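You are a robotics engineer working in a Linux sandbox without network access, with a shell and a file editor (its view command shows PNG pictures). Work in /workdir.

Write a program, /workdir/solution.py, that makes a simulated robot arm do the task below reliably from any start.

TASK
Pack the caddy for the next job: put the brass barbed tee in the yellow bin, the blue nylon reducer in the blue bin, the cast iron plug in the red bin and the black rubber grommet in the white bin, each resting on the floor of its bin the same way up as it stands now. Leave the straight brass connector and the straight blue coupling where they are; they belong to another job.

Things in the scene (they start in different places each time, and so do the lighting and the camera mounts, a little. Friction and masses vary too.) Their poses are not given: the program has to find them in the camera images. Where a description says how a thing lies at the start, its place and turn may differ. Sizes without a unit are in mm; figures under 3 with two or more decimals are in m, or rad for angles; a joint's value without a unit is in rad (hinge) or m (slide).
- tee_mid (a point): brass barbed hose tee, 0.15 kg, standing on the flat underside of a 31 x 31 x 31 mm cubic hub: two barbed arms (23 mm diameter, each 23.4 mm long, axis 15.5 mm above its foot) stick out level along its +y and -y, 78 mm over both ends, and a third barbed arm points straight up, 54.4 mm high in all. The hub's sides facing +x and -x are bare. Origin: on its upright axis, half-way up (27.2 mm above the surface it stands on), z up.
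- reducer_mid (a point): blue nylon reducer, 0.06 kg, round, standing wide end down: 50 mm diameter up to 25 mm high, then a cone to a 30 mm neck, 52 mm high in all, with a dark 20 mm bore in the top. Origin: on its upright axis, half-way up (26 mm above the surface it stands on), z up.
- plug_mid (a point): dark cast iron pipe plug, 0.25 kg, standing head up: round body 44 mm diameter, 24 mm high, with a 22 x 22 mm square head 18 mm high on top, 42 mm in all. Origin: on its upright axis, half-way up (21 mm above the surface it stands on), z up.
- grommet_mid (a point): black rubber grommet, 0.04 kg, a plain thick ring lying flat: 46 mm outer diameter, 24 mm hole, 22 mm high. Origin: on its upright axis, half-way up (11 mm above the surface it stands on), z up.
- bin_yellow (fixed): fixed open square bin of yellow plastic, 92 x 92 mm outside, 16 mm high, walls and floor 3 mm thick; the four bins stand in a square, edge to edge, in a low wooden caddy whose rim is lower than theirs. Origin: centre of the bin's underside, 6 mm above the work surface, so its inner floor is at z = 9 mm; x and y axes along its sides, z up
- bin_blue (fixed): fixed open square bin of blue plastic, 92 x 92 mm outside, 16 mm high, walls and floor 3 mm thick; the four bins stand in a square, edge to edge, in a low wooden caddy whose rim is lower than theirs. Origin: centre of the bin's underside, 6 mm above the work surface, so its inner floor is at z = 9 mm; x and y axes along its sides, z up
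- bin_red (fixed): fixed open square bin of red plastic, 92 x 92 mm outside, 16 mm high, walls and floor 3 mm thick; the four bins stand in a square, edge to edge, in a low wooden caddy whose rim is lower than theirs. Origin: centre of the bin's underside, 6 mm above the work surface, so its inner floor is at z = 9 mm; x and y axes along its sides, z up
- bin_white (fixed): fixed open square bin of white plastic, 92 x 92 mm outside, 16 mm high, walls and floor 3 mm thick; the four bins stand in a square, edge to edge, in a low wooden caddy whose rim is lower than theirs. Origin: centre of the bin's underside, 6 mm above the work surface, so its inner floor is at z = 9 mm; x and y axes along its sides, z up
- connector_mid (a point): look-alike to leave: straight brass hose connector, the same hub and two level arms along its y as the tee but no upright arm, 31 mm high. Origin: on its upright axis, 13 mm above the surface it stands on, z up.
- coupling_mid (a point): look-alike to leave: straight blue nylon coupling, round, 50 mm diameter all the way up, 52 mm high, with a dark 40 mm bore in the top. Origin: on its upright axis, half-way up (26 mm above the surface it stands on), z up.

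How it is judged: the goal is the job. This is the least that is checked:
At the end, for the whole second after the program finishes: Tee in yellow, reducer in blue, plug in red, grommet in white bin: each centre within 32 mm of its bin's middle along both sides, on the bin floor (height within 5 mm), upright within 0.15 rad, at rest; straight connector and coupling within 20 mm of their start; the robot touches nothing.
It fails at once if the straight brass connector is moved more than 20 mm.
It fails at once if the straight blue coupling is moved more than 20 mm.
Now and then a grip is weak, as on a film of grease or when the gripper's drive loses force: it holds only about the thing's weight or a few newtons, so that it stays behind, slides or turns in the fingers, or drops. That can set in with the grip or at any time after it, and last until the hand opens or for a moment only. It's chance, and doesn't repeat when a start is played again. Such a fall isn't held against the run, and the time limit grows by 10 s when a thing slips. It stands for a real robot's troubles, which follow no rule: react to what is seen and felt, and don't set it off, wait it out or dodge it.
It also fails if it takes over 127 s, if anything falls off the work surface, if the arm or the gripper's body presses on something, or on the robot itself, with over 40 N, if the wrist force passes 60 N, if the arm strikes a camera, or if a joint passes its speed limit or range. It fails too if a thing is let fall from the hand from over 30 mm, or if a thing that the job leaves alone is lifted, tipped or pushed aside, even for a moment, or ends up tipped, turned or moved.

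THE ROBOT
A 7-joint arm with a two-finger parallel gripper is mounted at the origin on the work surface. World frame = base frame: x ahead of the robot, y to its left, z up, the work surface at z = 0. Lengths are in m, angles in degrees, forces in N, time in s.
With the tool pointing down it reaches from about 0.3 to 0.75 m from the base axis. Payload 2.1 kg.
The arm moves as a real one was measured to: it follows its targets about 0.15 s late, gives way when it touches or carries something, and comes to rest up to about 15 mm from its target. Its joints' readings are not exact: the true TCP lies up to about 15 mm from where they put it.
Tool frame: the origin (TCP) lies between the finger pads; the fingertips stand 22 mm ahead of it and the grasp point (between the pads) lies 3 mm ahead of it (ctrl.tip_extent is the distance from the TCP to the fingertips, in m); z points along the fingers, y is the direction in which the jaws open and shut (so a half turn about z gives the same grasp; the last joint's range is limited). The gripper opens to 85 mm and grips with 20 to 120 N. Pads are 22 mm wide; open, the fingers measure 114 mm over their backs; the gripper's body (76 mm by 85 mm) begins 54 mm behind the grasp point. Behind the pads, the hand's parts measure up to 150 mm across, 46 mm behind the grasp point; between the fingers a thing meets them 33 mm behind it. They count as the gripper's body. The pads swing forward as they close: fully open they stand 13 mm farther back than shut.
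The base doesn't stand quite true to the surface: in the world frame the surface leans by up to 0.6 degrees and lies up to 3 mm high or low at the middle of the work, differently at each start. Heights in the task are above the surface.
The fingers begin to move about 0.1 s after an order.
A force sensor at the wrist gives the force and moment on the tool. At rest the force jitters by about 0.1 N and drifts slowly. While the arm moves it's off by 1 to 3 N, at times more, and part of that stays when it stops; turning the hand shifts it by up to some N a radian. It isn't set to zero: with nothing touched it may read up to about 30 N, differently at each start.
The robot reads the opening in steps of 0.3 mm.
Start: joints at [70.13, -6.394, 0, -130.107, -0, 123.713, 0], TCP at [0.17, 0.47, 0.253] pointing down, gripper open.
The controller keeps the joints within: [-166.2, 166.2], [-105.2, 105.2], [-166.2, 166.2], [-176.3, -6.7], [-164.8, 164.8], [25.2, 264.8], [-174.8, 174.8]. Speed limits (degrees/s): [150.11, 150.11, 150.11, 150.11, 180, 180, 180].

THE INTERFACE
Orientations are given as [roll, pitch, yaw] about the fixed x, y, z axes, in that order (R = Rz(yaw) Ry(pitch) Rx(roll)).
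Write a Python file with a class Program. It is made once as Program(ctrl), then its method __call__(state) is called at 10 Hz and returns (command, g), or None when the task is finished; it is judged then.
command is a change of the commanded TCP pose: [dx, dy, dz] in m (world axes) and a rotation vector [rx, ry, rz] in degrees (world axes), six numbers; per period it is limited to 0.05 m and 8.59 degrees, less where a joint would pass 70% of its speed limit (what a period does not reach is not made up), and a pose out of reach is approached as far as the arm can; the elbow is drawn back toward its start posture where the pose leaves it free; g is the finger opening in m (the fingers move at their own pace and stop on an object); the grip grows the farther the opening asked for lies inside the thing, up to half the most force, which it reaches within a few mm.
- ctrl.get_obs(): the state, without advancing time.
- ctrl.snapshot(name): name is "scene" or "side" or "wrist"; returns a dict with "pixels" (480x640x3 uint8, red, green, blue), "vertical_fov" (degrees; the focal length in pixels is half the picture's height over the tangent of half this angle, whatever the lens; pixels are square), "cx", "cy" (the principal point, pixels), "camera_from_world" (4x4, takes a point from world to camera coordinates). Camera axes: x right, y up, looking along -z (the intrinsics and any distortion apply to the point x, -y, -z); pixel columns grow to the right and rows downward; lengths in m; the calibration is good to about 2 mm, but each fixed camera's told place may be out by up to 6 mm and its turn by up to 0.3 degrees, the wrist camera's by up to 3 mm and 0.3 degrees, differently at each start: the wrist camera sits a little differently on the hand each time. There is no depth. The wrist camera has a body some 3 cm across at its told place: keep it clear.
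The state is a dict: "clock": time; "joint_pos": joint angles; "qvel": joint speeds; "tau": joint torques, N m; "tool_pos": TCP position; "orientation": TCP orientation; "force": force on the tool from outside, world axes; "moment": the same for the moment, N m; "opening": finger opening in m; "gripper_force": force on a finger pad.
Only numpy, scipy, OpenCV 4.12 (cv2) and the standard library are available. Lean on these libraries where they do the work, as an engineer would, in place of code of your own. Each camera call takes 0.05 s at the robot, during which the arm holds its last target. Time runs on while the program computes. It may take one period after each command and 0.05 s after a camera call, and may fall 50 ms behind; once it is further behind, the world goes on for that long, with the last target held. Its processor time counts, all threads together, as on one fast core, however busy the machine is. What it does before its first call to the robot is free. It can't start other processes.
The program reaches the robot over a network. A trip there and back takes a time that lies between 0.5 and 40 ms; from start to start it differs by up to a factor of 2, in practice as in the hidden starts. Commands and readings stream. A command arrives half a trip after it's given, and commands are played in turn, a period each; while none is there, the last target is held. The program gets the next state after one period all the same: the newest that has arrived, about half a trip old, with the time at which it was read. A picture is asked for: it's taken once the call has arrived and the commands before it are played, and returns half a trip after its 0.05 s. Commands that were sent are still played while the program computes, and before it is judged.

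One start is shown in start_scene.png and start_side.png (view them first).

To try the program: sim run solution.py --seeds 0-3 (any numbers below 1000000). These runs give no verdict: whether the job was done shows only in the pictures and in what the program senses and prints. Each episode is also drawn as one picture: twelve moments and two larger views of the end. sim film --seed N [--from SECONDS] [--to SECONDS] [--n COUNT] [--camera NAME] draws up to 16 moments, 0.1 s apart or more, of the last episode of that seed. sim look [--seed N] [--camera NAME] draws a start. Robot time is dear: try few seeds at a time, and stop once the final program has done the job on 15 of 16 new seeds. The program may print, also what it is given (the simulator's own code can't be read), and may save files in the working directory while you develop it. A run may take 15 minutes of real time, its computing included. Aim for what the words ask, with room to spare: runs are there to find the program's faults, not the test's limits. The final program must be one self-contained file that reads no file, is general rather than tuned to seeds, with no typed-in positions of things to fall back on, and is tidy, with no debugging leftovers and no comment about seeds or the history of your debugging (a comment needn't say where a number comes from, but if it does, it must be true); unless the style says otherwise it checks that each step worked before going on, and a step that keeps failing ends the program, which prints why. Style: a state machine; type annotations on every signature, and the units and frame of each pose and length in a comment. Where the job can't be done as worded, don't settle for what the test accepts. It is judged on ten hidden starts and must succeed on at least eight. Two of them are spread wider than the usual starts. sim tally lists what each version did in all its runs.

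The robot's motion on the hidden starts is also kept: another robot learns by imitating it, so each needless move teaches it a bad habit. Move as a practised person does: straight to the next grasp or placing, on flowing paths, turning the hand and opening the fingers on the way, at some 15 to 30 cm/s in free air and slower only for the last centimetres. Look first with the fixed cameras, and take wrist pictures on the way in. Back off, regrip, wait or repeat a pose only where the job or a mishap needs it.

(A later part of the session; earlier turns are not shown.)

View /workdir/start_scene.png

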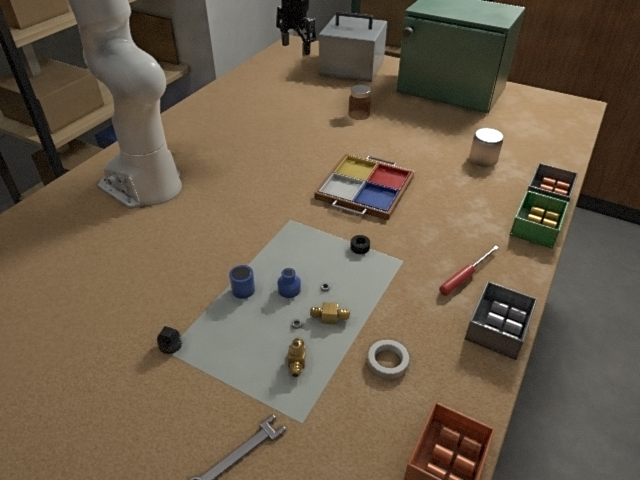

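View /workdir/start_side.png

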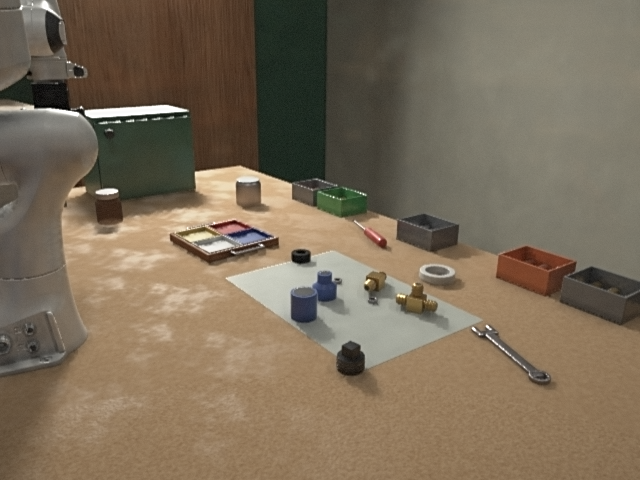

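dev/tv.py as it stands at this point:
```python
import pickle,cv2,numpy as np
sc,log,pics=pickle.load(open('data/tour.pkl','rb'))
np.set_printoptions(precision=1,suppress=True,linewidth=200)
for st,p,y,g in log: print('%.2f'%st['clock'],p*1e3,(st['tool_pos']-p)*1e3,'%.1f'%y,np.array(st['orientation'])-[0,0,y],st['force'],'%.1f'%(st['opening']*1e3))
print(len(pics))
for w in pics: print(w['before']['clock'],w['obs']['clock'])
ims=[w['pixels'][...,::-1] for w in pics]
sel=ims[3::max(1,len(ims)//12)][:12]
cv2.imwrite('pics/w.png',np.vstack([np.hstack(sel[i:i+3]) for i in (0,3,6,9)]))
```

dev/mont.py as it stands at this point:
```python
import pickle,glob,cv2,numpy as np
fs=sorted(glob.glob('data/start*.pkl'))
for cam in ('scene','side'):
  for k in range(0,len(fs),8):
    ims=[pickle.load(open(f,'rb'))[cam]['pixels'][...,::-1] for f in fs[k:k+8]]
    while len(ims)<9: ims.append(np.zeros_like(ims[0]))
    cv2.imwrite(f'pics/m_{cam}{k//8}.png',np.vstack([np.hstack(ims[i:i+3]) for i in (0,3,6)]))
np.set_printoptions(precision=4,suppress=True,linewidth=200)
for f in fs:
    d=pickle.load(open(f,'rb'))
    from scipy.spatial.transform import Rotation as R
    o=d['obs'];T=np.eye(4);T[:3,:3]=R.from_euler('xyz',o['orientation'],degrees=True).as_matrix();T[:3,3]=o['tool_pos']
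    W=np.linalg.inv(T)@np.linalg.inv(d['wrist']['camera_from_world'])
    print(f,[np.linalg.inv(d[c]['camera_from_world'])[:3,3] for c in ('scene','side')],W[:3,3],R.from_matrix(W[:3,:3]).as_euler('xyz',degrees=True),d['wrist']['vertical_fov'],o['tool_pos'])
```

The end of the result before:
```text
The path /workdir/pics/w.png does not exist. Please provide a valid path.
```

```bash
cd /workdir; cat > dev/tv.py <<'E'
import pickle,cv2,numpy as np
from scipy.spatial.transform import Rotation as R
sc,log,pics=pickle.load(open('data/tour.pkl','rb'))
np.set_printoptions(precision=1,suppress=True,linewidth=200)
for w in pics[:8]:
    o=w['obs'];T=np.eye(4);T[:3,:3]=R.from_euler('xyz',o['orientation'],degrees=True).as_matrix();T[:3,3]=o['tool_pos']
    W=np.linalg.inv(T)@np.linalg.inv(w['camera_from_world']);print(W[:3,3]*1e3,(o['tool_pos']-w['before']['tool_pos'])*1e3)
ims=[w['pixels'][...,::-1] for w in pics]
sel=[ims[i] for i in (2,3,5,8,11,15,19,23,27,31,34,35)]
cv2.imwrite('pics/w.png',np.vstack([np.hstack(sel[i:i+3]) for i in (0,3,6,9)]))
E
python3 dev/tv.py
```

View /workdir/pics/w.png

```text
[ -79.9   -8.7 -121.4] [ 5.9 -3.7 -1.5]
[ -80.1  -13.5 -122.6] [13.1 -8.5 -3.2]
[ -82.  -15. -124.] [ 15.3 -11.2  -5.1]
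[ -85.2  -12.8 -123.4] [14.3 -9.2 -4.2]
[ -84.5   -9.1 -122.5] [ 9.1 -5.6 -2.9]
[ -80.5   -4.6 -120.5] [-0.   0.2 -0.1]
[ -77.8   -8.4 -121.5] [-1.8 -7.6 -1.9]
[ -72.   -14.2 -119.9] [-10.1 -19.2   1.3]
```

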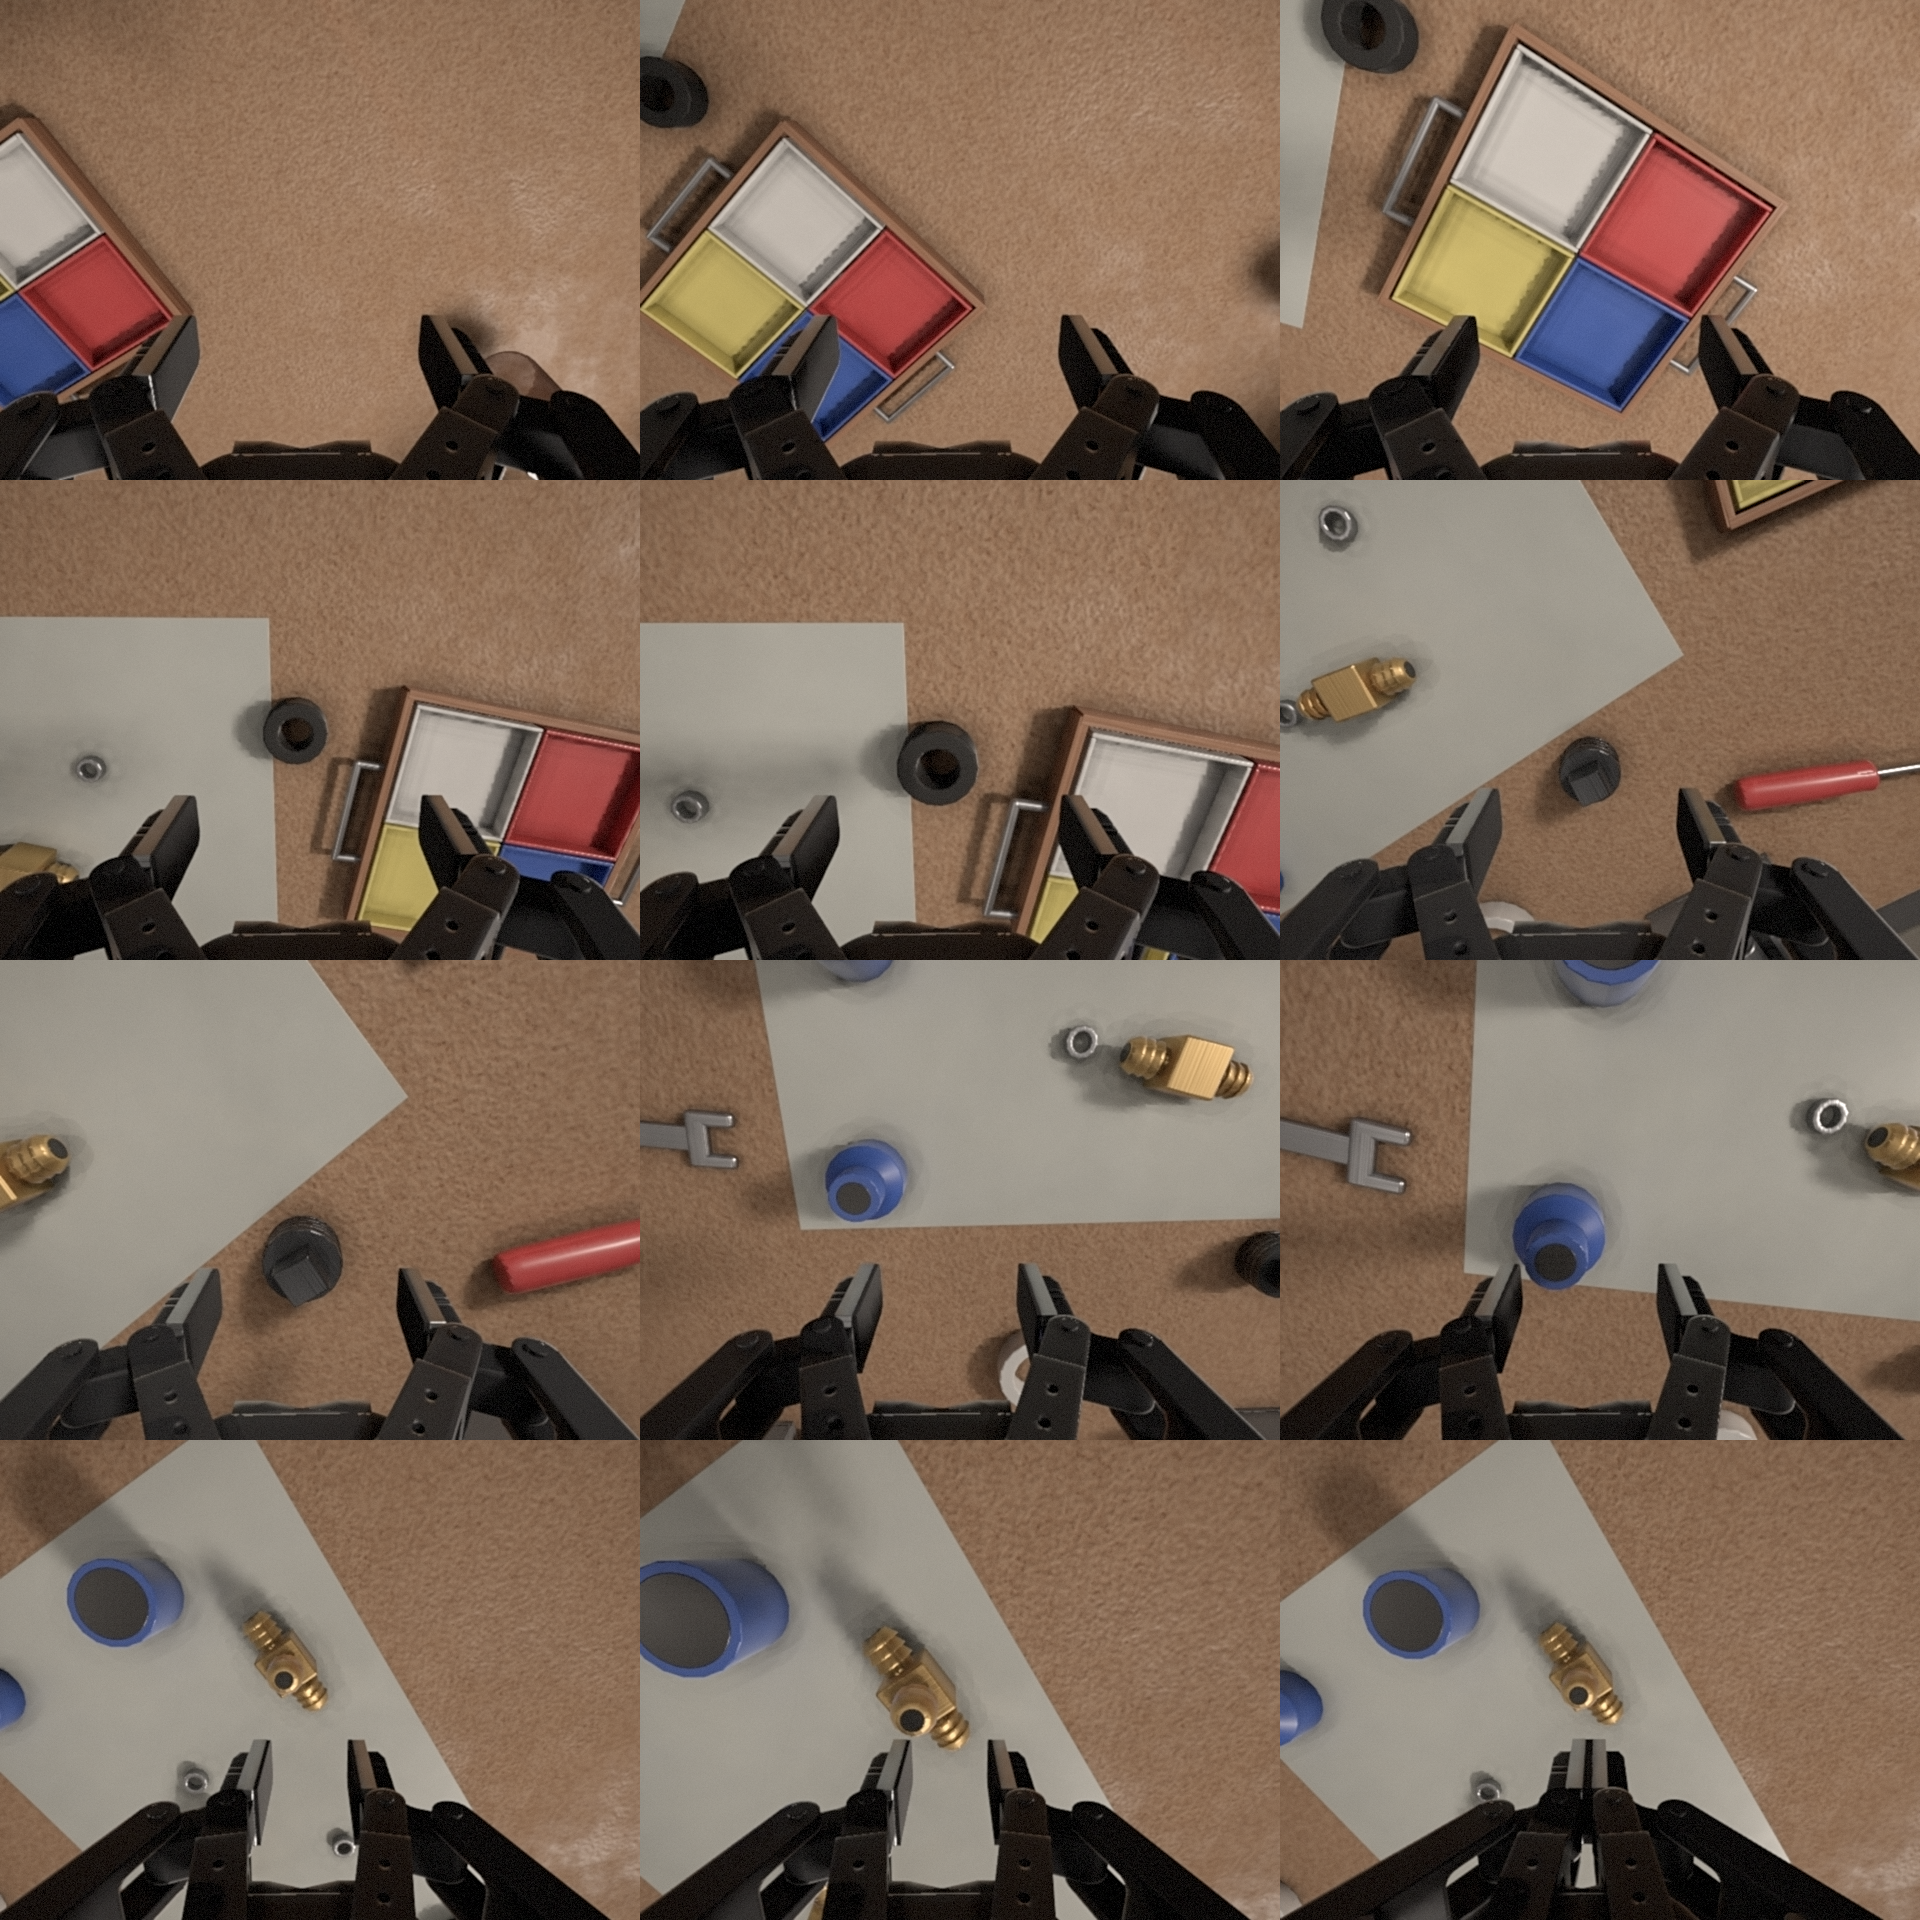

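```bash
cd /workdir; cat > dev/tv2.py <<'E'
import pickle,cv2,numpy as np
sc,log,pics=pickle.load(open('data/tour.pkl','rb'))
ims=[w['pixels'][...,::-1] for w in pics]
def z(im,x,y,r=80): return cv2.resize(im[y-r:y+r,x-r:x+r],(560,560),interpolation=cv2.INTER_CUBIC)
sd=pickle.load(open('data/start014.pkl','rb'))['side']['pixels'][...,::-1]
cv2.imwrite('pics/w.png',np.vstack([np.hstack([z(ims[34],278,245),z(ims[23],548,110),z(ims[27],280,275)]),np.hstack([z(ims[19],300,300),z(ims[11],297,283),z(sd,355,345,28)])]))
t=np.array([l[0]['clock'] for l in log]);m=np.array([l[0]['tool_pos'] for l in log]);c=np.array([l[1] for l in log])
# command k is played over [next clock-0.1, next clock]
tt=[];cc=[]
for k in range(len(t)-1):
    tt+= [t[k+1]-.0999,t[k+1]];cc+=[c[k-1] if k else c[0],c[k]]
tt=np.array(tt);cc=np.array(cc);g=np.arange(0,t[-1],.005)
from scipy.signal import lfilter
for dl in (0,.04,.08,.1,.12,.14,.16,.18,.2):
  for tau in (.005,.04,.07,.1,.15):
    u=np.stack([np.interp(g-dl,tt,cc[:,i]) for i in range(3)],1);a=np.exp(-.005/tau)
    y=lfilter([1-a],[1,-a],u-u[0],axis=0)+u[0]
    p=np.stack([np.interp(t,g,y[:,i]) for i in range(3)],1)
    print('%.2f/%.2f:%.1f'%(dl,tau,1e3*np.sqrt(((p-m)**2).sum(1).mean())),end='  ')
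  print()
E
python3 dev/tv2.py
```

View /workdir/pics/w.png

```text
0.00/0.01:21.0  0.00/0.04:17.1  0.00/0.07:14.0  0.00/0.10:11.3  0.00/0.15:7.7  
0.04/0.01:16.5  0.04/0.04:12.8  0.04/0.07:10.1  0.04/0.10:7.9  0.04/0.15:6.3  
0.08/0.01:12.2  0.08/0.04:9.1  0.08/0.07:7.0  0.08/0.10:6.0  0.08/0.15:7.4  
0.10/0.01:10.3  0.10/0.04:7.5  0.10/0.07:6.0  0.10/0.10:6.0  0.10/0.15:8.6  
0.12/0.01:8.6  0.12/0.04:6.3  0.12/0.07:5.7  0.12/0.10:6.6  0.12/0.15:10.1  
0.14/0.01:7.2  0.14/0.04:5.7  0.14/0.07:6.1  0.14/0.10:7.7  0.14/0.15:11.7  
0.16/0.01:6.1  0.16/0.04:5.7  0.16/0.07:7.0  0.16/0.10:9.2  0.16/0.15:13.5  
0.18/0.01:5.7  0.18/0.04:6.5  0.18/0.07:8.4  0.18/0.10:10.9  0.18/0.15:15.3  
0.20/0.01:6.1  0.20/0.04:7.7  0.20/0.07:10.1  0.20/0.10:12.7  0.20/0.15:17.2
```

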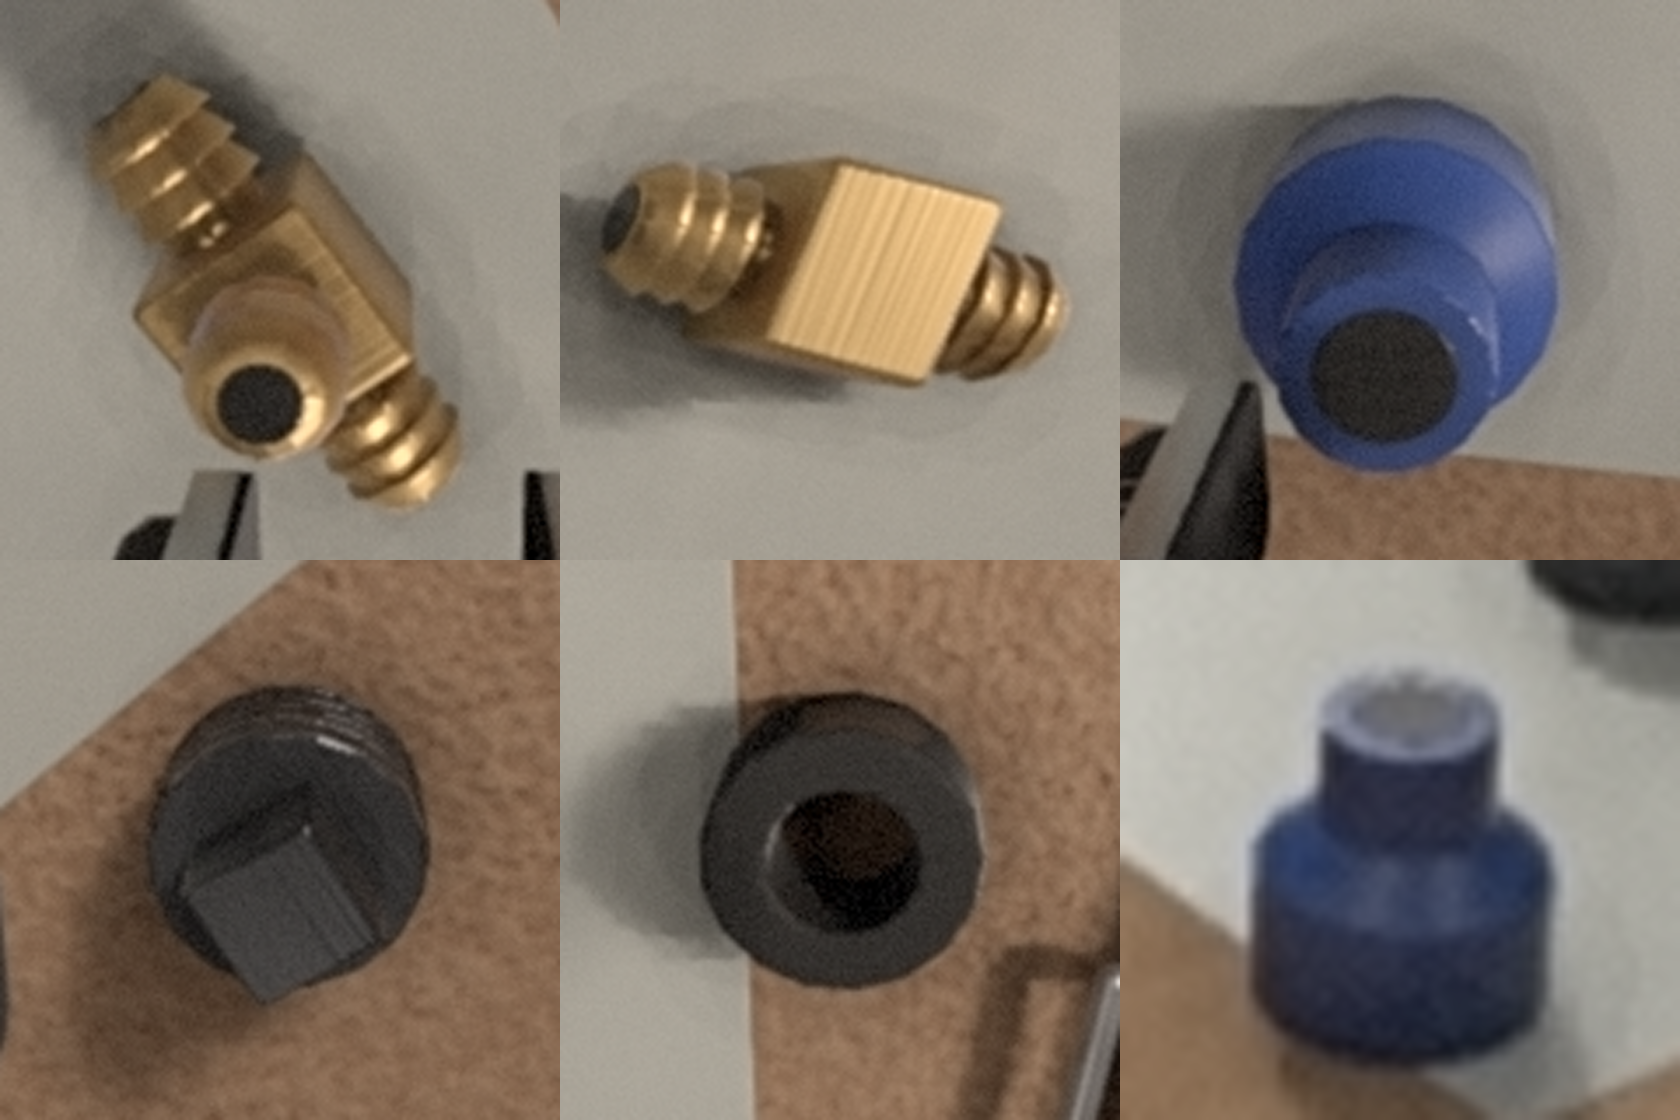

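```bash
cd /workdir; cat > dev/p1_vision.py <<'E'
"""Pack the caddy: tee, reducer, plug and grommet each go into their own bin.

The fixed cameras give a first map of the bench. On every approach the wrist camera measures the
target again, which cancels the error of the arm's joint readings. A state machine does the rest.

Units: lengths in m, angles in rad, forces in N, time in s, unless a comment says otherwise.
Frames (a pose is a 4x4 matrix that takes points from the named frame to the world):
  world  the robot's base frame, as the joint readings report it; z up
  tool   origin at the TCP, z along the fingers, y the direction in which the jaws move
  part   origin in the middle of the part's foot, z up its axis, y along the tee's level arms
  caddy  origin on the work surface under the point where the four bins meet, z up
"""
from __future__ import annotations

import itertools
from dataclasses import dataclass, field
from enum import Enum, auto
from functools import cached_property
from typing import Any, Callable, Sequence

import cv2
import numpy as np
from scipy.ndimage import maximum_filter
from scipy.optimize import least_squares
from scipy.spatial.transform import Rotation

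Array = np.ndarray
UP = np.array([0.0, 0.0, 1.0])

# ---------------------------------------------------------------------------------------- geometry


def make_pose(position: Sequence[float], yaw: float = 0.0) -> Array:
    """Level pose at `position` (m, parent frame), turned by `yaw` (rad) about z."""
    pose = np.eye(4)
    pose[:2, :2] = [[np.cos(yaw), -np.sin(yaw)], [np.sin(yaw), np.cos(yaw)]]
    pose[:3, 3] = position
    return pose


def moved(pose: Array, shift: Sequence[float], turn: float = 0.0) -> Array:
    """`pose` shifted (m, world) and turned (rad) about the vertical through its origin."""
    result = make_pose(pose[:3, 3] + shift, turn)
    result[:3, :3] = result[:3, :3] @ pose[:3, :3]
    return result


def apply(pose: Array, points: Array) -> Array:
    """Points (m) taken from the pose's own frame to its parent frame."""
    return points @ pose[:3, :3].T + pose[:3, 3]


def yaw_of(pose: Array) -> float:
    """Heading (rad, world) of a pose's x axis, taken from its y axis so that pitch is harmless."""
    heading = float(np.arctan2(-pose[0, 1], pose[1, 1]))
    return heading if pose[2, 2] > -0.1 else wrap(heading + np.pi)


def wrap(angle: float, period: float = 2 * np.pi) -> float:
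    """The angle (rad) nearest to zero among those a whole number of periods from `angle`."""
    return (angle + period / 2) % period - period / 2


def unit(vectors: Array) -> Array:
    """Vectors scaled to length one along the last axis."""
    return vectors / (np.linalg.norm(vectors, axis=-1, keepdims=True) + 1e-12)


EDGE_STEP = 0.0025  # m between the sample points on a model's edges


def segment(start: Array, end: Array) -> Array:
    """Samples of a straight edge: rows of point and step to the next point (m, model frame)."""
    count = max(1, round(float(np.linalg.norm(end - start)) / EDGE_STEP))
    step = (end - start) / count
    points = start + (np.arange(count)[:, None] + 0.5) * step
    return np.hstack([points, np.tile(step, (count, 1))])


class Block:
    """A box between two corners (m, model frame)."""

    def __init__(self, corner: Sequence[float], opposite: Sequence[float]) -> None:
        self.low, self.high = np.minimum(corner, opposite), np.maximum(corner, opposite)
        corners = np.array(list(itertools.product(*zip(self.low, self.high))))
        self.hulls = [corners]
        self.creases = np.vstack([segment(a, b) for a, b in itertools.combinations(corners, 2)
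                                  if np.count_nonzero(a != b) == 1])

    def edges(self, eye: Array) -> Array:
        """Edge samples, hidden ones included, for an eye at `eye` (m, model frame)."""
        return self.creases

    def contains(self, points: Array, skin: float) -> Array:
        """Which points (m, model frame) lie deeper inside than `skin` (m)."""
        return np.all((points > self.low + skin) & (points < self.high - skin), axis=-1)


class Turned:
    """A solid of revolution about a line through `origin` (m, model frame) along `axis`.

    `profile` lists (distance along the axis, radius) in m. `bore` is the radius (m) of the dark
    mouth in the far end; if `hollow`, it goes right through.
    """

    def __init__(self, profile: Sequence[tuple[float, float]], bore: float = 0.0,
                 hollow: bool = False, origin: Sequence[float] = (0, 0, 0),
                 axis: Sequence[float] = (0, 0, 1)) -> None:
        self.along, self.radius = np.array(profile).T
        self.hole = bore if hollow else -1.0
        self.origin = np.array(origin, float)
        self.axes = np.array([[1, 0, 0], np.cross(axis, [1, 0, 0]), axis], float)
        rings = [self._ring(*station) for station in profile]
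        self.hulls = [np.vstack(pair)[:, :3] for pair in itertools.pairwise(rings)]
        if bore:
            rings.append(self._ring(self.along[-1], bore))
        self.creases = np.vstack(rings)

    def _ring(self, along: float, radius: float) -> Array:
        """Samples of the circle of `radius` (m) at `along` (m) on the axis."""
        count = round(2 * np.pi * radius / EDGE_STEP)
        angle = np.arange(count)[:, None] * 2 * np.pi / count
        out = np.cos(angle) * self.axes[0] + np.sin(angle) * self.axes[1]
        return np.hstack([self.origin + along * self.axes[2] + radius * out,
                          np.cross(self.axes[2], out) * radius * 2 * np.pi / count])

    def edges(self, eye: Array) -> Array:
        """Rims, and the lines where the flanks turn away from `eye` (m, model frame)."""
        x, y, z = self.axes @ (eye - self.origin)
        found = [self.creases]
        for (a0, r0), (a1, r1) in itertools.pairwise(zip(self.along, self.radius)):
            cosine = (r0 + (r1 - r0) / (a1 - a0) * (z - a0)) / (np.hypot(x, y) + 1e-9)
            if abs(cosine) < 1:
                for angle in np.arctan2(y, x) + np.array([-1, 1]) * np.arccos(cosine):
                    out = np.cos(angle) * self.axes[0] + np.sin(angle) * self.axes[1]
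                    found.append(segment(self.origin + a0 * self.axes[2] + r0 * out,
                                         self.origin + a1 * self.axes[2] + r1 * out))
        return np.vstack(found)

    def contains(self, points: Array, skin: float) -> Array:
        """Which points (m, model frame) lie deeper inside than `skin` (m)."""
        local = (points - self.origin) @ self.axes.T
        radius, along = np.hypot(local[..., 0], local[..., 1]), local[..., 2]
        return ((along > self.along[0] + skin) & (along < self.along[-1] - skin)
                & (radius < np.interp(along, self.along, self.radius) - skin)
                & (radius > self.hole + skin))


class Shape:
    """A rigid model made of simple solids."""

    def __init__(self, *solids: Block | Turned) -> None:
        self.solids = solids
        self.hulls = [hull for solid in solids for hull in solid.hulls]
        self.points = np.vstack(self.hulls)  # m, model frame
        self.middle = (self.points.min(axis=0) + self.points.max(axis=0)) / 2  # m, model frame
        self.radius = float(np.linalg.norm(self.points - self.middle, axis=1).max())  # m

    def visible_edges(self, pose: Array, eye: Array) -> tuple[Array, Array]:
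        """Points and steps (m, world) of the edges that can be seen from `eye` (m, world)."""
        eye = apply(np.linalg.inv(pose), eye)
        edges = np.vstack([solid.edges(eye) for solid in self.solids])
        points = edges[:, None, :3]
        sight = points + unit(eye - points) * np.geomspace(0.001, 0.05, 12)[:, None]
        hidden = np.any([solid.contains(sight, 0.0003).any(axis=1) for solid in self.solids], 0)
        return apply(pose, edges[~hidden, :3]), edges[~hidden, 3:] @ pose[:3, :3].T


# --------------------------------------------------------------------------------------- the things


@dataclass(frozen=True, eq=False)
class Kind:
    """A kind of part. Lengths are in m, in the part frame."""

    name: str
    shape: Shape
    colour: str
    symmetry: float = 0.0       # rad after which it looks the same; 0 if it is round
    bin_colour: str = ""        # empty for a part that belongs to another job
    width: float = 0.0          # between the pads when it is gripped
    tip_height: float = 0.0     # of the fingertips above its foot when it is gripped

    def yaws(self, step: float) -> Array:
        """Turns (rad), about `step` (rad) apart, that cover all its different looks."""
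        return np.linspace(0, self.symmetry, max(1, round(self.symmetry / step)), endpoint=False)


def barb(axis: Sequence[float]) -> Turned:
    """A barbed arm that leaves the brass hub along `axis` (part frame)."""
    return Turned([(0.0155, 0.0105), (0.0335, 0.011), (0.0389, 0.0075)], bore=0.0055,
                  origin=(0, 0, 0.0155), axis=axis)


HUB = Block((-0.0155, -0.0155, 0), (0.0155, 0.0155, 0.031))
TEE = Kind("tee", Shape(HUB, barb((0, 1, 0)), barb((0, -1, 0)), barb((0, 0, 1))),
           "brass", np.pi, "yellow", 0.031, 0.014)
CONNECTOR = Kind("connector", Shape(HUB, barb((0, 1, 0)), barb((0, -1, 0))), "brass", np.pi)
REDUCER = Kind("reducer", Shape(Turned([(0, 0.025), (0.025, 0.025), (0.036, 0.015),
                                        (0.052, 0.015)], bore=0.010)),
               "blue", 0.0, "blue", 0.050, 0.012)
COUPLING = Kind("coupling", Shape(Turned([(0, 0.025), (0.052, 0.025)], bore=0.020)), "blue")
PLUG = Kind("plug", Shape(Turned([(0, 0.022), (0.024, 0.022)]),
                          Block((-0.011, -0.011, 0.024), (0.011, 0.011, 0.042))),
            "dark", np.pi / 2, "red", 0.044, 0.011)
GROMMET = Kind("grommet", Shape(Turned([(0, 0.023), (0.022, 0.023)], bore=0.012, hollow=True)),
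               "dark", 0.0, "white", 0.046, 0.010)
LOOK_ALIKES = ((REDUCER, COUPLING), (TEE, CONNECTOR), (PLUG, GROMMET))

BIN_SIZE = 0.092    # m, outside
BIN_FLOOR = 0.009   # m, caddy z
BIN_RIM = 0.022     # m, caddy z
CADDY_HALF = 0.102  # m from the caddy's middle to the outside of its wooden rim


@dataclass
class Caddy:
    """Where the caddy stands and which bin is where."""

    pose: Array             # caddy frame in the world
    bins: dict[str, Array]  # colour -> middle of the bin's floor (m, caddy frame)

    def floor(self, colour: str) -> Array:
        """Middle of a bin's floor (m, world)."""
        return apply(self.pose, self.bins[colour])

    def distance(self, points: Array) -> Array:
        """How far (m, level) points (m, world) lie outside the caddy; negative inside."""
        return np.abs(apply(np.linalg.inv(self.pose), points)[..., :2]).max(axis=-1) - CADDY_HALF


@dataclass
class Fit:
    """A model's pose (model frame in the world) and how well the picture bears it out."""

    pose: Array
    score: float


# ------------------------------------------------------------------------------------------- vision


def sample(image: Array, pixels: Array) -> Array:
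    """Interpolated values of an image at a 2-D table of (column, row); zero outside it."""
    return cv2.remap(image, pixels.astype(np.float32), None, cv2.INTER_LINEAR)


@dataclass
class View:
    """A picture with its calibration."""

    rgb: Array      # float32, 0 to 255
    usable: Array   # float32, 1 where the scene is seen and 0 where the hand hides it
    camera: Array   # camera frame (x right, y up, looking along -z) in the world
    focal: float    # pixels
    centre: Array   # principal point, pixels

    @staticmethod
    def of(shot: dict[str, Any]) -> View:
        """The view that a camera call returned."""
        rgb = np.asarray(shot["pixels"], np.float32)
        focal = len(rgb) / 2 / np.tan(np.radians(shot["vertical_fov"]) / 2)
        return View(rgb, np.ones(rgb.shape[:2], np.float32),
                    np.linalg.inv(shot["camera_from_world"]), focal,
                    np.array([shot["cx"], shot["cy"]]) - 0.5)

    @property
    def eye(self) -> Array:
        """The camera's place (m, world)."""
        return self.camera[:3, 3]

    def project(self, points: Array) -> Array:
        """Pixels (column, row) of points (m, world)."""
        local = (points - self.eye) @ self.camera[:3, :3]
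        depth = np.maximum(-local[..., 2:], 0.01)
        return self.centre + self.focal * local[..., :2] * (1, -1) / depth

    def lift(self, pixels: Array, height: float) -> Array:
        """Points (m, world) at z = `height` (m) that are seen at the pixels."""
        flat = (pixels - self.centre) * (1, -1) / self.focal
        rays = np.concatenate([flat, -np.ones_like(flat[..., :1])], -1) @ self.camera[:3, :3].T
        return self.eye + rays * (height - self.eye[2]) / np.minimum(rays[..., 2:], -1e-3)

    def pixel_size(self, point: Array) -> float:
        """Width (m) that one pixel covers at a point (m, world)."""
        return max(float((self.eye - point) @ self.camera[:3, 2]), 0.05) / self.focal

    def around(self, point: Array, radius: float, finest: float) -> View:
        """The piece within `radius` (m) of a point (m, world), with pixels of `finest` (m) or more."""
        size = self.pixel_size(point)
        scale = min(1.0, size / finest)
        half = round(radius / size)
        corner = np.round(self.project(point)) - half
        cut = np.array([[1, 0, -corner[0]], [0, 1, -corner[1]]])
        side = round(2 * half * scale)
        scale = side / (2 * half)
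        rgb, usable = (
            cv2.resize(cv2.warpAffine(image, cut, (2 * half, 2 * half), flags=cv2.INTER_NEAREST,
                                      borderMode=border), (side, side), interpolation=cv2.INTER_AREA)
            for image, border in ((self.rgb, cv2.BORDER_REPLICATE),
                                  (self.usable, cv2.BORDER_CONSTANT)))
        return View(rgb, usable, self.camera, self.focal * scale,
                    (self.centre - corner + 0.5) * scale - 0.5)

    def from_above(self, points: Array) -> Array:
        """The colours at a 2-D table of points (m, world)."""
        return cv2.remap(self.rgb, self.project(points).astype(np.float32), None,
                         cv2.INTER_LINEAR, borderMode=cv2.BORDER_REPLICATE)

    def silhouette(self, shape: Shape, pose: Array) -> Array:
        """Mask of the pixels that a model at `pose` (model frame in the world) covers."""
        mask = np.zeros(self.rgb.shape[:2], np.uint8)
        for hull in shape.hulls:
            outline = cv2.convexHull(np.int32(self.project(apply(pose, hull)) * 16))
            cv2.fillConvexPoly(mask, outline, 255, cv2.LINE_AA, 4)
        return (mask > 200).astype(np.uint8)

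    def hide(self, shape: Shape, pose: Array, margin: int) -> None:
        """Disregard a model at `pose` (model frame in the world) and `margin` pixels around it."""
        grown = cv2.dilate(self.silhouette(shape, pose), np.ones((2 * margin + 1,) * 2, np.uint8))
        self.usable[grown > 0] = 0

    @cached_property
    def gradient(self) -> tuple[Array, Array]:
        """Change per column and per row of log brightness and of two colour ratios."""
        mix = np.array([[0.3, 0.5, 0.2], [0, 1, -1], [1, -1, 0]], np.float32)
        logs = cv2.transform(np.log(cv2.GaussianBlur(self.rgb, (0, 0), 0.7) + 25), mix)
        weight = self.usable[..., None] / 8
        return cv2.Sobel(logs, -1, 1, 0) * weight, cv2.Sobel(logs, -1, 0, 1) * weight

    @cached_property
    def edge_field(self) -> Array:
        """Cosine and sine of twice each edge's direction, fading to zero where edges are weak."""
        gx, gy = self.gradient
        xx, yy, xy = (gx * gx).sum(-1), (gy * gy).sum(-1), (gx * gy).sum(-1)
        return np.dstack([xx - yy, 2 * xy]) / (xx + yy + 0.06 ** 2)[..., None]


def evidence(rgb: Array, colour: str) -> Array:
    """For each pixel, from -1 to 1, whether it has the colour, judged against its surroundings."""
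    red, green, blue = cv2.split(np.log(cv2.GaussianBlur(rgb, (0, 0), 0.7) + 6))
    # The brown bench and the grey mat have nearly the same `gold`, in light and in shade.
    gold = 2 * green - red - blue
    gold = gold - np.median(gold[::4, ::4])
    if colour == "blue":
        level = (blue - red - 0.05) / 0.12
    elif colour == "brass":
        level = np.minimum((gold - 0.11) / 0.06, (red - green) / 0.05)
    elif colour == "yellow":
        level = np.minimum((gold - 0.10) / 0.06, (red - green + 0.15) / 0.05)
    elif colour == "red":
        level = np.minimum((-gold - 0.12) / 0.08, (red - green - 0.12) / 0.06)
    elif colour == "white":
        level = (0.26 - np.abs(red - blue - 0.05) - np.abs(gold)) / 0.08
    else:
        brightest = np.maximum(red, blue)
        level = np.minimum((np.median(brightest[::4, ::4]) - 0.5 - brightest) / 0.15,
                           (0.45 - np.abs(red - blue - 0.15)) / 0.1)
    return np.tanh(level)


def match(view: View, shape: Shape, colour: str, guesses: Sequence[Array], reach: float) -> Fit:
    """Best of some poses (model frame in the world), each slid level by up to `reach` (m).

    The score counts the length of model edge that the picture shows and the area that has the
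    right colour (if one is named), so different models can be compared on the same spot.
    """
    middle = np.mean([apply(pose, shape.middle) for pose in guesses], axis=0)
    spread = max(np.linalg.norm(apply(pose, shape.middle) - middle) for pose in guesses)
    patch = view.around(middle, 1.25 * (shape.radius + spread) + reach + 0.008, 0.0014)
    size = patch.pixel_size(middle)
    tint = evidence(patch.rgb, colour) * patch.usable if colour else 0 * patch.usable
    image = np.dstack([cv2.GaussianBlur(patch.edge_field, (0, 0), 0.6), tint]).astype(np.float32)
    slack = round(reach / size)
    fits = []
    for pose in guesses:
        points, steps = shape.visible_edges(pose, patch.eye)
        pixels = patch.project(points)
        run = patch.project(points + steps) - pixels
        twice = 2 * np.arctan2(run[:, 1], run[:, 0])
        column, row = np.clip(np.round(pixels), 0, len(image) - 1).astype(int).T
        template = np.zeros_like(image)
        np.add.at(template[..., :2], (row, column), -np.c_[np.cos(twice), np.sin(twice)]
                  * np.linalg.norm(run, axis=1, keepdims=True) * size / 0.2)
        template[..., 2] = patch.silhouette(shape, pose) * size ** 2 / 0.004
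        inner = template[slack:len(image) - slack, slack:len(image) - slack]
        _, score, _, best = cv2.minMaxLoc(cv2.matchTemplate(image, inner, cv2.TM_CCORR))
        centre = apply(pose, shape.middle)
        seen = patch.lift(patch.project(centre) + best - slack, centre[2])
        fits.append(Fit(moved(pose, seen - centre), score))
    return max(fits, key=lambda fit: fit.score)


def adjust(view: View, pose: Array, points: Array, normals: Array, offsets: Array, weights: Array,
           freedom: Sequence[float]) -> Array:
    """Shift and turn `pose` so that its points (m, world) move by `offsets` along image normals.

    `freedom` is how far it may plausibly move along world x, y, z (m) and about z (rad).
    """
    motions = [*np.eye(3), np.cross(UP, points - pose[:3, 3])]
    pixels = view.project(points)
    slopes = np.stack([((view.project(points + 1e-4 * motion) - pixels) * normals).sum(1) / 1e-4
                       for motion in motions], 1) * freedom
    matrix = np.vstack([slopes * weights[:, None], np.eye(4)])
    wanted = np.r_[offsets * weights, np.zeros(4)]
    start = np.linalg.lstsq(matrix, wanted, rcond=None)[0]
    step = least_squares(lambda x: matrix @ x - wanted, start, lambda x: matrix.copy(),
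                         loss="cauchy", f_scale=0.8, max_nfev=12).x * freedom
    return moved(pose, step[:3], step[3])


def normals_of(view: View, points: Array, steps: Array) -> tuple[Array, Array]:
    """Pixels of edge samples (m, world) and the image normals to the right of their steps."""
    pixels = view.project(points)
    run = unit(view.project(points + steps) - pixels)
    return pixels, np.c_[-run[:, 1], run[:, 0]]


def refine(view: View, shape: Shape, pose: Array, freedom: Sequence[float]) -> Fit:
    """Pull a model's edges onto the picture's; the score is the share of them that was found."""
    middle = apply(pose, shape.middle)
    patch = view.around(middle, 1.25 * shape.radius + 0.008, 0.0005)
    gx, gy = patch.gradient
    found = 0.0
    for reach in (4.0, 3.0, 2.0, 1.5):  # pixels
        points, steps = shape.visible_edges(pose, patch.eye)
        pixels, normals = normals_of(patch, points, steps)
        offsets = np.linspace(-reach, reach, 17)
        line = pixels[:, None] + offsets[:, None] * normals[:, None]
        across = sample(gx, line) * normals[:, :1, None] + sample(gy, line) * normals[:, 1:, None]
        strength = np.linalg.norm(across, axis=-1)
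        best = strength.argmax(axis=1)
        weights = np.clip(strength.max(axis=1) / 0.06 - 0.25, 0, 1) * (best % 16 > 0)
        pose = adjust(patch, pose, points, normals, offsets[best], weights, freedom)
        found = float(np.mean(weights > 0.2))
    return Fit(pose, found)


def refine_caddy(view: View, caddy: Caddy, reach: float, free_height: bool) -> Fit:
    """Fit the caddy to where each bin's colour ends, up to `reach` (m) from where it is expected.

    The score is the length of rim that was found, in bin sides.
    """
    pose, found = caddy.pose, 0.0
    patch = view.around(apply(pose, UP * BIN_RIM), 0.19, 0.0009)
    size = patch.pixel_size(pose[:3, 3])
    square = np.array([[-1, 1, 0], [1, 1, 0], [1, -1, 0], [-1, -1, 0]]) * BIN_SIZE / 2
    rim = np.vstack([segment(a + 0.1 * (b - a), b + 0.1 * (a - b))[1::3]
                     for a, b in zip(square, np.roll(square, -1, axis=0))])
    tints = [evidence(patch.rgb, colour) for colour in caddy.bins]
    local = np.vstack([rim[:, :3] + (*middle[:2], BIN_RIM) for middle in caddy.bins.values()])
    steps = np.tile(rim[:, 3:], (len(tints), 1))
    for span in (reach, reach / 2, 0.005, 0.004):
        points = apply(pose, local)
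        pixels, normals = normals_of(patch, points, steps @ pose[:3, :3].T)
        offsets = np.arange(-span / size - 4, span / size + 4.1, 0.5)
        line = pixels[:, None] + offsets[:, None] * normals[:, None]
        tint = np.vstack([sample(*pair) for pair in zip(tints, np.split(line, len(tints)))])
        tint[sample(patch.usable, line) < 0.99] = np.nan
        # The normals point into the bin, so its colour rises along them.
        rise = np.nan_to_num(np.lib.stride_tricks.sliding_window_view(tint, 13, axis=1)
                             @ np.sign(np.arange(13) - 6) / 12)
        best = rise.argmax(axis=1)
        weights = np.clip(rise.max(axis=1) * 2.5 - 0.5, 0, 1) * (best % (rise.shape[1] - 1) > 0)
        pose = adjust(patch, pose, points, normals, offsets[best + 6], weights,
                      (0.02, 0.02, 0.01 if free_height else 1e-6, 0.1))
        miss = ((patch.project(apply(pose, local)) - pixels) * normals).sum(1) - offsets[best + 6]
        found = float(np.sum((weights > 0.3) & (np.abs(miss) < 1.5))) / (len(rim) / 4)
    return Fit(pose, found)


MAP_STEP = 0.003  # m between the cells of the map of the bench


def bench_grid(height: float) -> tuple[Array, Array]:
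    """A level grid of points (m, world) at z = `height` (m), and which are about within reach."""
    x, y = np.meshgrid(np.arange(0.1, 0.9, MAP_STEP), np.arange(-0.7, 0.7, MAP_STEP))
    radius = np.hypot(x, y)
    return np.dstack([x, y, np.full_like(x, height)]), (radius > 0.25) & (radius < 0.84)


def peaks(tint: Array, grid: Array, allowed: Array, size: float, count: int) -> list[Array]:
    """Places (m, world) of the strongest patches of colour about `size` (m) across."""
    mass = cv2.GaussianBlur(np.maximum(tint, 0), (0, 0), size / 3 / MAP_STEP)
    tops = (mass == maximum_filter(mass, round(1.5 * size / MAP_STEP))) & (mass > 0.08) & allowed
    return list(grid[tops][np.argsort(-mass[tops])[:count]])


def find_caddy(view: View) -> Caddy | None:
    """Look for a red, a blue and a yellow patch on three corners of a square of bins."""
    grid, allowed = bench_grid(BIN_RIM)
    top = view.from_above(grid)
    colours = ("red", "blue", "yellow", "white")
    spots = [peaks(evidence(top, colour), grid, allowed, 0.07, 4) for colour in colours[:3]]
    corners = BIN_SIZE / 2 * np.array([1 + 1j, -1 + 1j, -1 - 1j, 1 - 1j])  # m, caddy x + iy
    options = []
    for triple, order in itertools.product(itertools.product(*spots),
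                                           itertools.permutations((1, 2, 3))):
        model = corners[[0, *order]]
        seen = np.array([complex(*spot[:2]) for spot in triple])
        turn = np.exp(1j * np.angle(np.vdot(model[:3] - model[:3].mean(), seen - seen.mean())))
        origins = seen - turn * model[:3]
        pose = make_pose((origins.mean().real, origins.mean().imag, 0), np.angle(turn))
        bins = {c: np.array([m.real, m.imag, BIN_FLOOR]) for c, m in zip(colours, model)}
        options.append((np.std(origins), Caddy(pose, bins)))
    for misfit, caddy in sorted(options, key=lambda option: option[0])[:3]:
        fit = refine_caddy(view, caddy, 0.016, free_height=False)
        if misfit < 0.025 and fit.score > 5:
            return Caddy(fit.pose, caddy.bins)
    return None


def measure(views: Sequence[View], kind: Kind, spot: Array) -> Fit:
    """Fit a standing part near `spot` (m, world) in the scene view and check it in the side view."""
    scene, side = views
    guesses = [make_pose((*spot[:2], 0), yaw) for yaw in kind.yaws(np.radians(15))]
    first = match(scene, kind.shape, kind.colour, guesses, 0.028)
    pose = refine(scene, kind.shape, first.pose, (0.003, 0.003, 1e-6, 0.1)).pose
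    first = match(scene, kind.shape, kind.colour, [pose], 0.002)
    return Fit(pose, first.score + match(side, kind.shape, kind.colour, [pose], 0.016).score)


def find_parts(views: Sequence[View], caddy: Caddy) -> dict[Kind, Fit]:
    """Find the six parts, telling each pair of one colour apart by its shapes."""
    grid, allowed = bench_grid(0.022)
    top = views[0].from_above(grid)
    outside = caddy.distance(grid) > 0.004
    found: dict[Kind, Fit] = {}
    for pair in LOOK_ALIKES:
        spots = peaks(evidence(top, pair[0].colour) * outside, grid, allowed, 0.04, 4)
        fits = [[measure(views, kind, spot) for spot in spots] for kind in pair]
        options = [two for two in itertools.product(*fits) if all(
            np.linalg.norm(a.pose[:2, 3] - b.pose[:2, 3]) > 0.04
            for a in two for b in (*two, *found.values()) if a is not b) and two[0] is not two[1]]
        if options:
            found.update(zip(pair, max(options, key=lambda two: two[0].score + two[1].score)))
    return found

E
cat > dev/t1.py <<'E'
import sys,pickle,glob,time; sys.path.insert(0,'dev')
import p1_vision as V
from p1_vision import *
cv2.setNumThreads(1)
def draw(view,items,k=3,box=(130,120,470,420)):
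    im=cv2.resize(np.uint8(view.rgb[...,::-1]),None,fx=k,fy=k,interpolation=cv2.INTER_CUBIC)
    for name,pts in items:
        uv=(view.project(pts)+.5)*k-.5
        for u,v in uv: cv2.circle(im,(int(round(u)),int(round(v))),0,(0,255,0),-1)
        cv2.putText(im,name,(int(uv[:,0].max()),int(uv[:,1].mean())),0,.5,(255,255,255),1)
    return im[box[1]*k:box[3]*k,box[0]*k:box[2]*k]
def rims(c,pose=None):
    sq=np.array([[-1,1,0],[1,1,0],[1,-1,0],[-1,-1,0]])*.046
    r=np.vstack([segment(a,b)[:,:3] for a,b in zip(sq,np.roll(sq,-1,0))])
    return [(k[0],apply(c.pose if pose is None else pose,r+(*m[:2],.022))) for k,m in c.bins.items()]
if __name__=='__main__':
  ims=[];res=[]
  om=V.measure;L=[]
  def m(views,kind,spot):
    f=om(views,kind,spot);L.append((kind,f));return f
  V.measure=m
  for f in sorted(glob.glob('data/start*.pkl'))[int(sys.argv[1]) if len(sys.argv)>1 else 0:]:
    d=pickle.load(open(f,'rb'));vs=[View.of(d[c]) for c in ('scene','side')];L.clear()
    t=time.process_time();c=find_caddy(vs[0]);t1=time.process_time()
    if c is None: print(f,'NO CADDY');continue
    p=find_parts(vs,c);t2=time.process_time()
    s=''
    for pair in LOOK_ALIKES:
        a,b=[p[k] for k in pair];n=lambda x,y:np.linalg.norm(x.pose[:2,3]-y.pose[:2,3])<.03
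        sw=max([x.score for k,x in L if k is pair[0] and n(x,b)]+[0])+max([x.score for k,x in L if k is pair[1] and n(x,a)]+[0])
        ot=max([x.score for k,x in L if k in pair and not any(n(x,y) for y in p.values())]+[0])
        s+=' | %.2f %.2f swap-margin %.2f other %.2f'%(a.score,b.score,a.score+b.score-sw,ot)
    P=np.array([x.pose[:2,3] for x in p.values()]);D=np.linalg.norm(P[:,None]-P,axis=-1)+np.eye(len(P))
    print(f[-7:-4],'%.2f %.2f cad %.1f'%(t1-t,t2-t1,refine_caddy(vs[0],c,.008,False).score),s,'gap %.0f'%(D.min()*1e3))
    ims.append(draw(vs[0],rims(c)+[(k.name[:4],k.shape.visible_edges(x.pose,vs[0].eye)[0]) for k,x in p.items()],2))
  while len(ims)%9: ims.append(ims[0]*0)
  for j in range(0,len(ims),9): cv2.imwrite(f'pics/d{j//9}.png',np.vstack([np.hstack(ims[j+i:j+i+3]) for i in (0,3,6)]))
E
export OMP_NUM_THREADS=1 OPENBLAS_NUM_THREADS=1; python3 dev/t1.py
```

View /workdir/pics/d0.png

```text
000 0.07 1.73 cad 10.0  | 3.23 3.72 swap-margin 2.44 other 0.00 | 2.23 1.88 swap-margin 0.87 other 0.00 | 1.80 1.96 swap-margin 0.83 other 0.00 gap 106
001 0.06 1.56 cad 10.9  | 3.04 3.08 swap-margin 3.99 other 1.42 | 2.11 1.95 swap-margin 0.61 other 0.00 | 2.17 2.66 swap-margin 0.96 other 0.00 gap 98
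002 0.05 1.47 cad 13.3  | 2.68 3.44 swap-margin 2.60 other 0.00 | 1.98 1.88 swap-margin 0.47 other 0.00 | 2.48 2.49 swap-margin 1.12 other 0.00 gap 83
003 0.06 1.55 cad 12.4  | 2.76 3.72 swap-margin 3.95 other 1.34 | 2.03 1.81 swap-margin 0.84 other 0.00 | 2.19 2.67 swap-margin 0.83 other 0.66 gap 80
004 0.05 1.52 cad 10.4  | 2.92 3.38 swap-margin 2.34 other 0.00 | 1.68 1.53 swap-margin 0.51 other 0.00 | 2.10 2.43 swap-margin 1.08 other 0.13 gap 91
005 0.05 1.53 cad 11.4  | 3.24 3.40 swap-margin 2.37 other 0.00 | 2.68 1.86 swap-margin 0.88 other 0.00 | 2.13 2.79 swap-margin 0.60 other 0.00 gap 120
006 0.05 1.49 cad 11.9  | 2.54 3.56 swap-margin 2.60 other 0.00 | 1.94 1.58 swap-margin 0.71 other 0.00 | 2.26 2.35 swap-margin 1.05 other 0.00 gap 117
007 0.07 1.62 cad 9.4  | 3.00 2.86 swap-margin 3.81 other 1.42 | 1.78 1.64 swap-margin 0.64 other 0.00 | 2.31 2.51 swap-margin 1.13 other 0.30 gap 77
008 0.06 1.53 cad 12.4  | 2.37 2.73 swap-margin 3.14 other 0.71 | 1.22 0.97 swap-margin 0.39 other 0.00 | 2.20 2.54 swap-margin 0.79 other 0.22 gap 75
009 0.06 1.51 cad 11.8  | 3.05 3.30 swap-margin 2.35 other 0.00 | 2.22 1.66 swap-margin 0.60 other 0.00 | 2.27 2.61 swap-margin 1.08 other 0.00 gap 123
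010 0.06 1.48 cad 12.0  | 2.69 2.28 swap-margin 1.86 other 0.00 | 0.95 0.90 swap-margin 0.30 other 0.00 | 1.17 2.33 swap-margin 0.52 other 0.00 gap 100
011 0.08 1.59 cad 11.9  | 3.02 3.69 swap-margin 2.16 other 0.00 | 2.03 1.65 swap-margin 0.65 other 0.00 | 2.34 2.61 swap-margin 1.07 other 0.75 gap 88
012 0.07 1.49 cad 12.3  | 3.02 2.55 swap-margin 2.37 other 0.00 | 1.88 2.00 swap-margin 0.85 other 0.00 | 2.49 2.74 swap-margin 0.79 other 0.00 gap 98
Traceback (most recent call last):
  File "/workdir/dev/t1.py", line 29, in <module>
    a,b=[p[k] for k in pair];n=lambda x,y:np.linalg.norm(x.pose[:2,3]-y.pose[:2,3])<.03
         ~^^^
KeyError: Kind(name='tee', shape=<p1_vision.Shape object at 0x7faada6fee40>, colour='brass', symmetry=3.141592653589793, bin_colour='yellow', width=0.031, tip_height=0.014)
```

```text
The path /workdir/pics/d0.png does not exist. Please provide a valid path.
```

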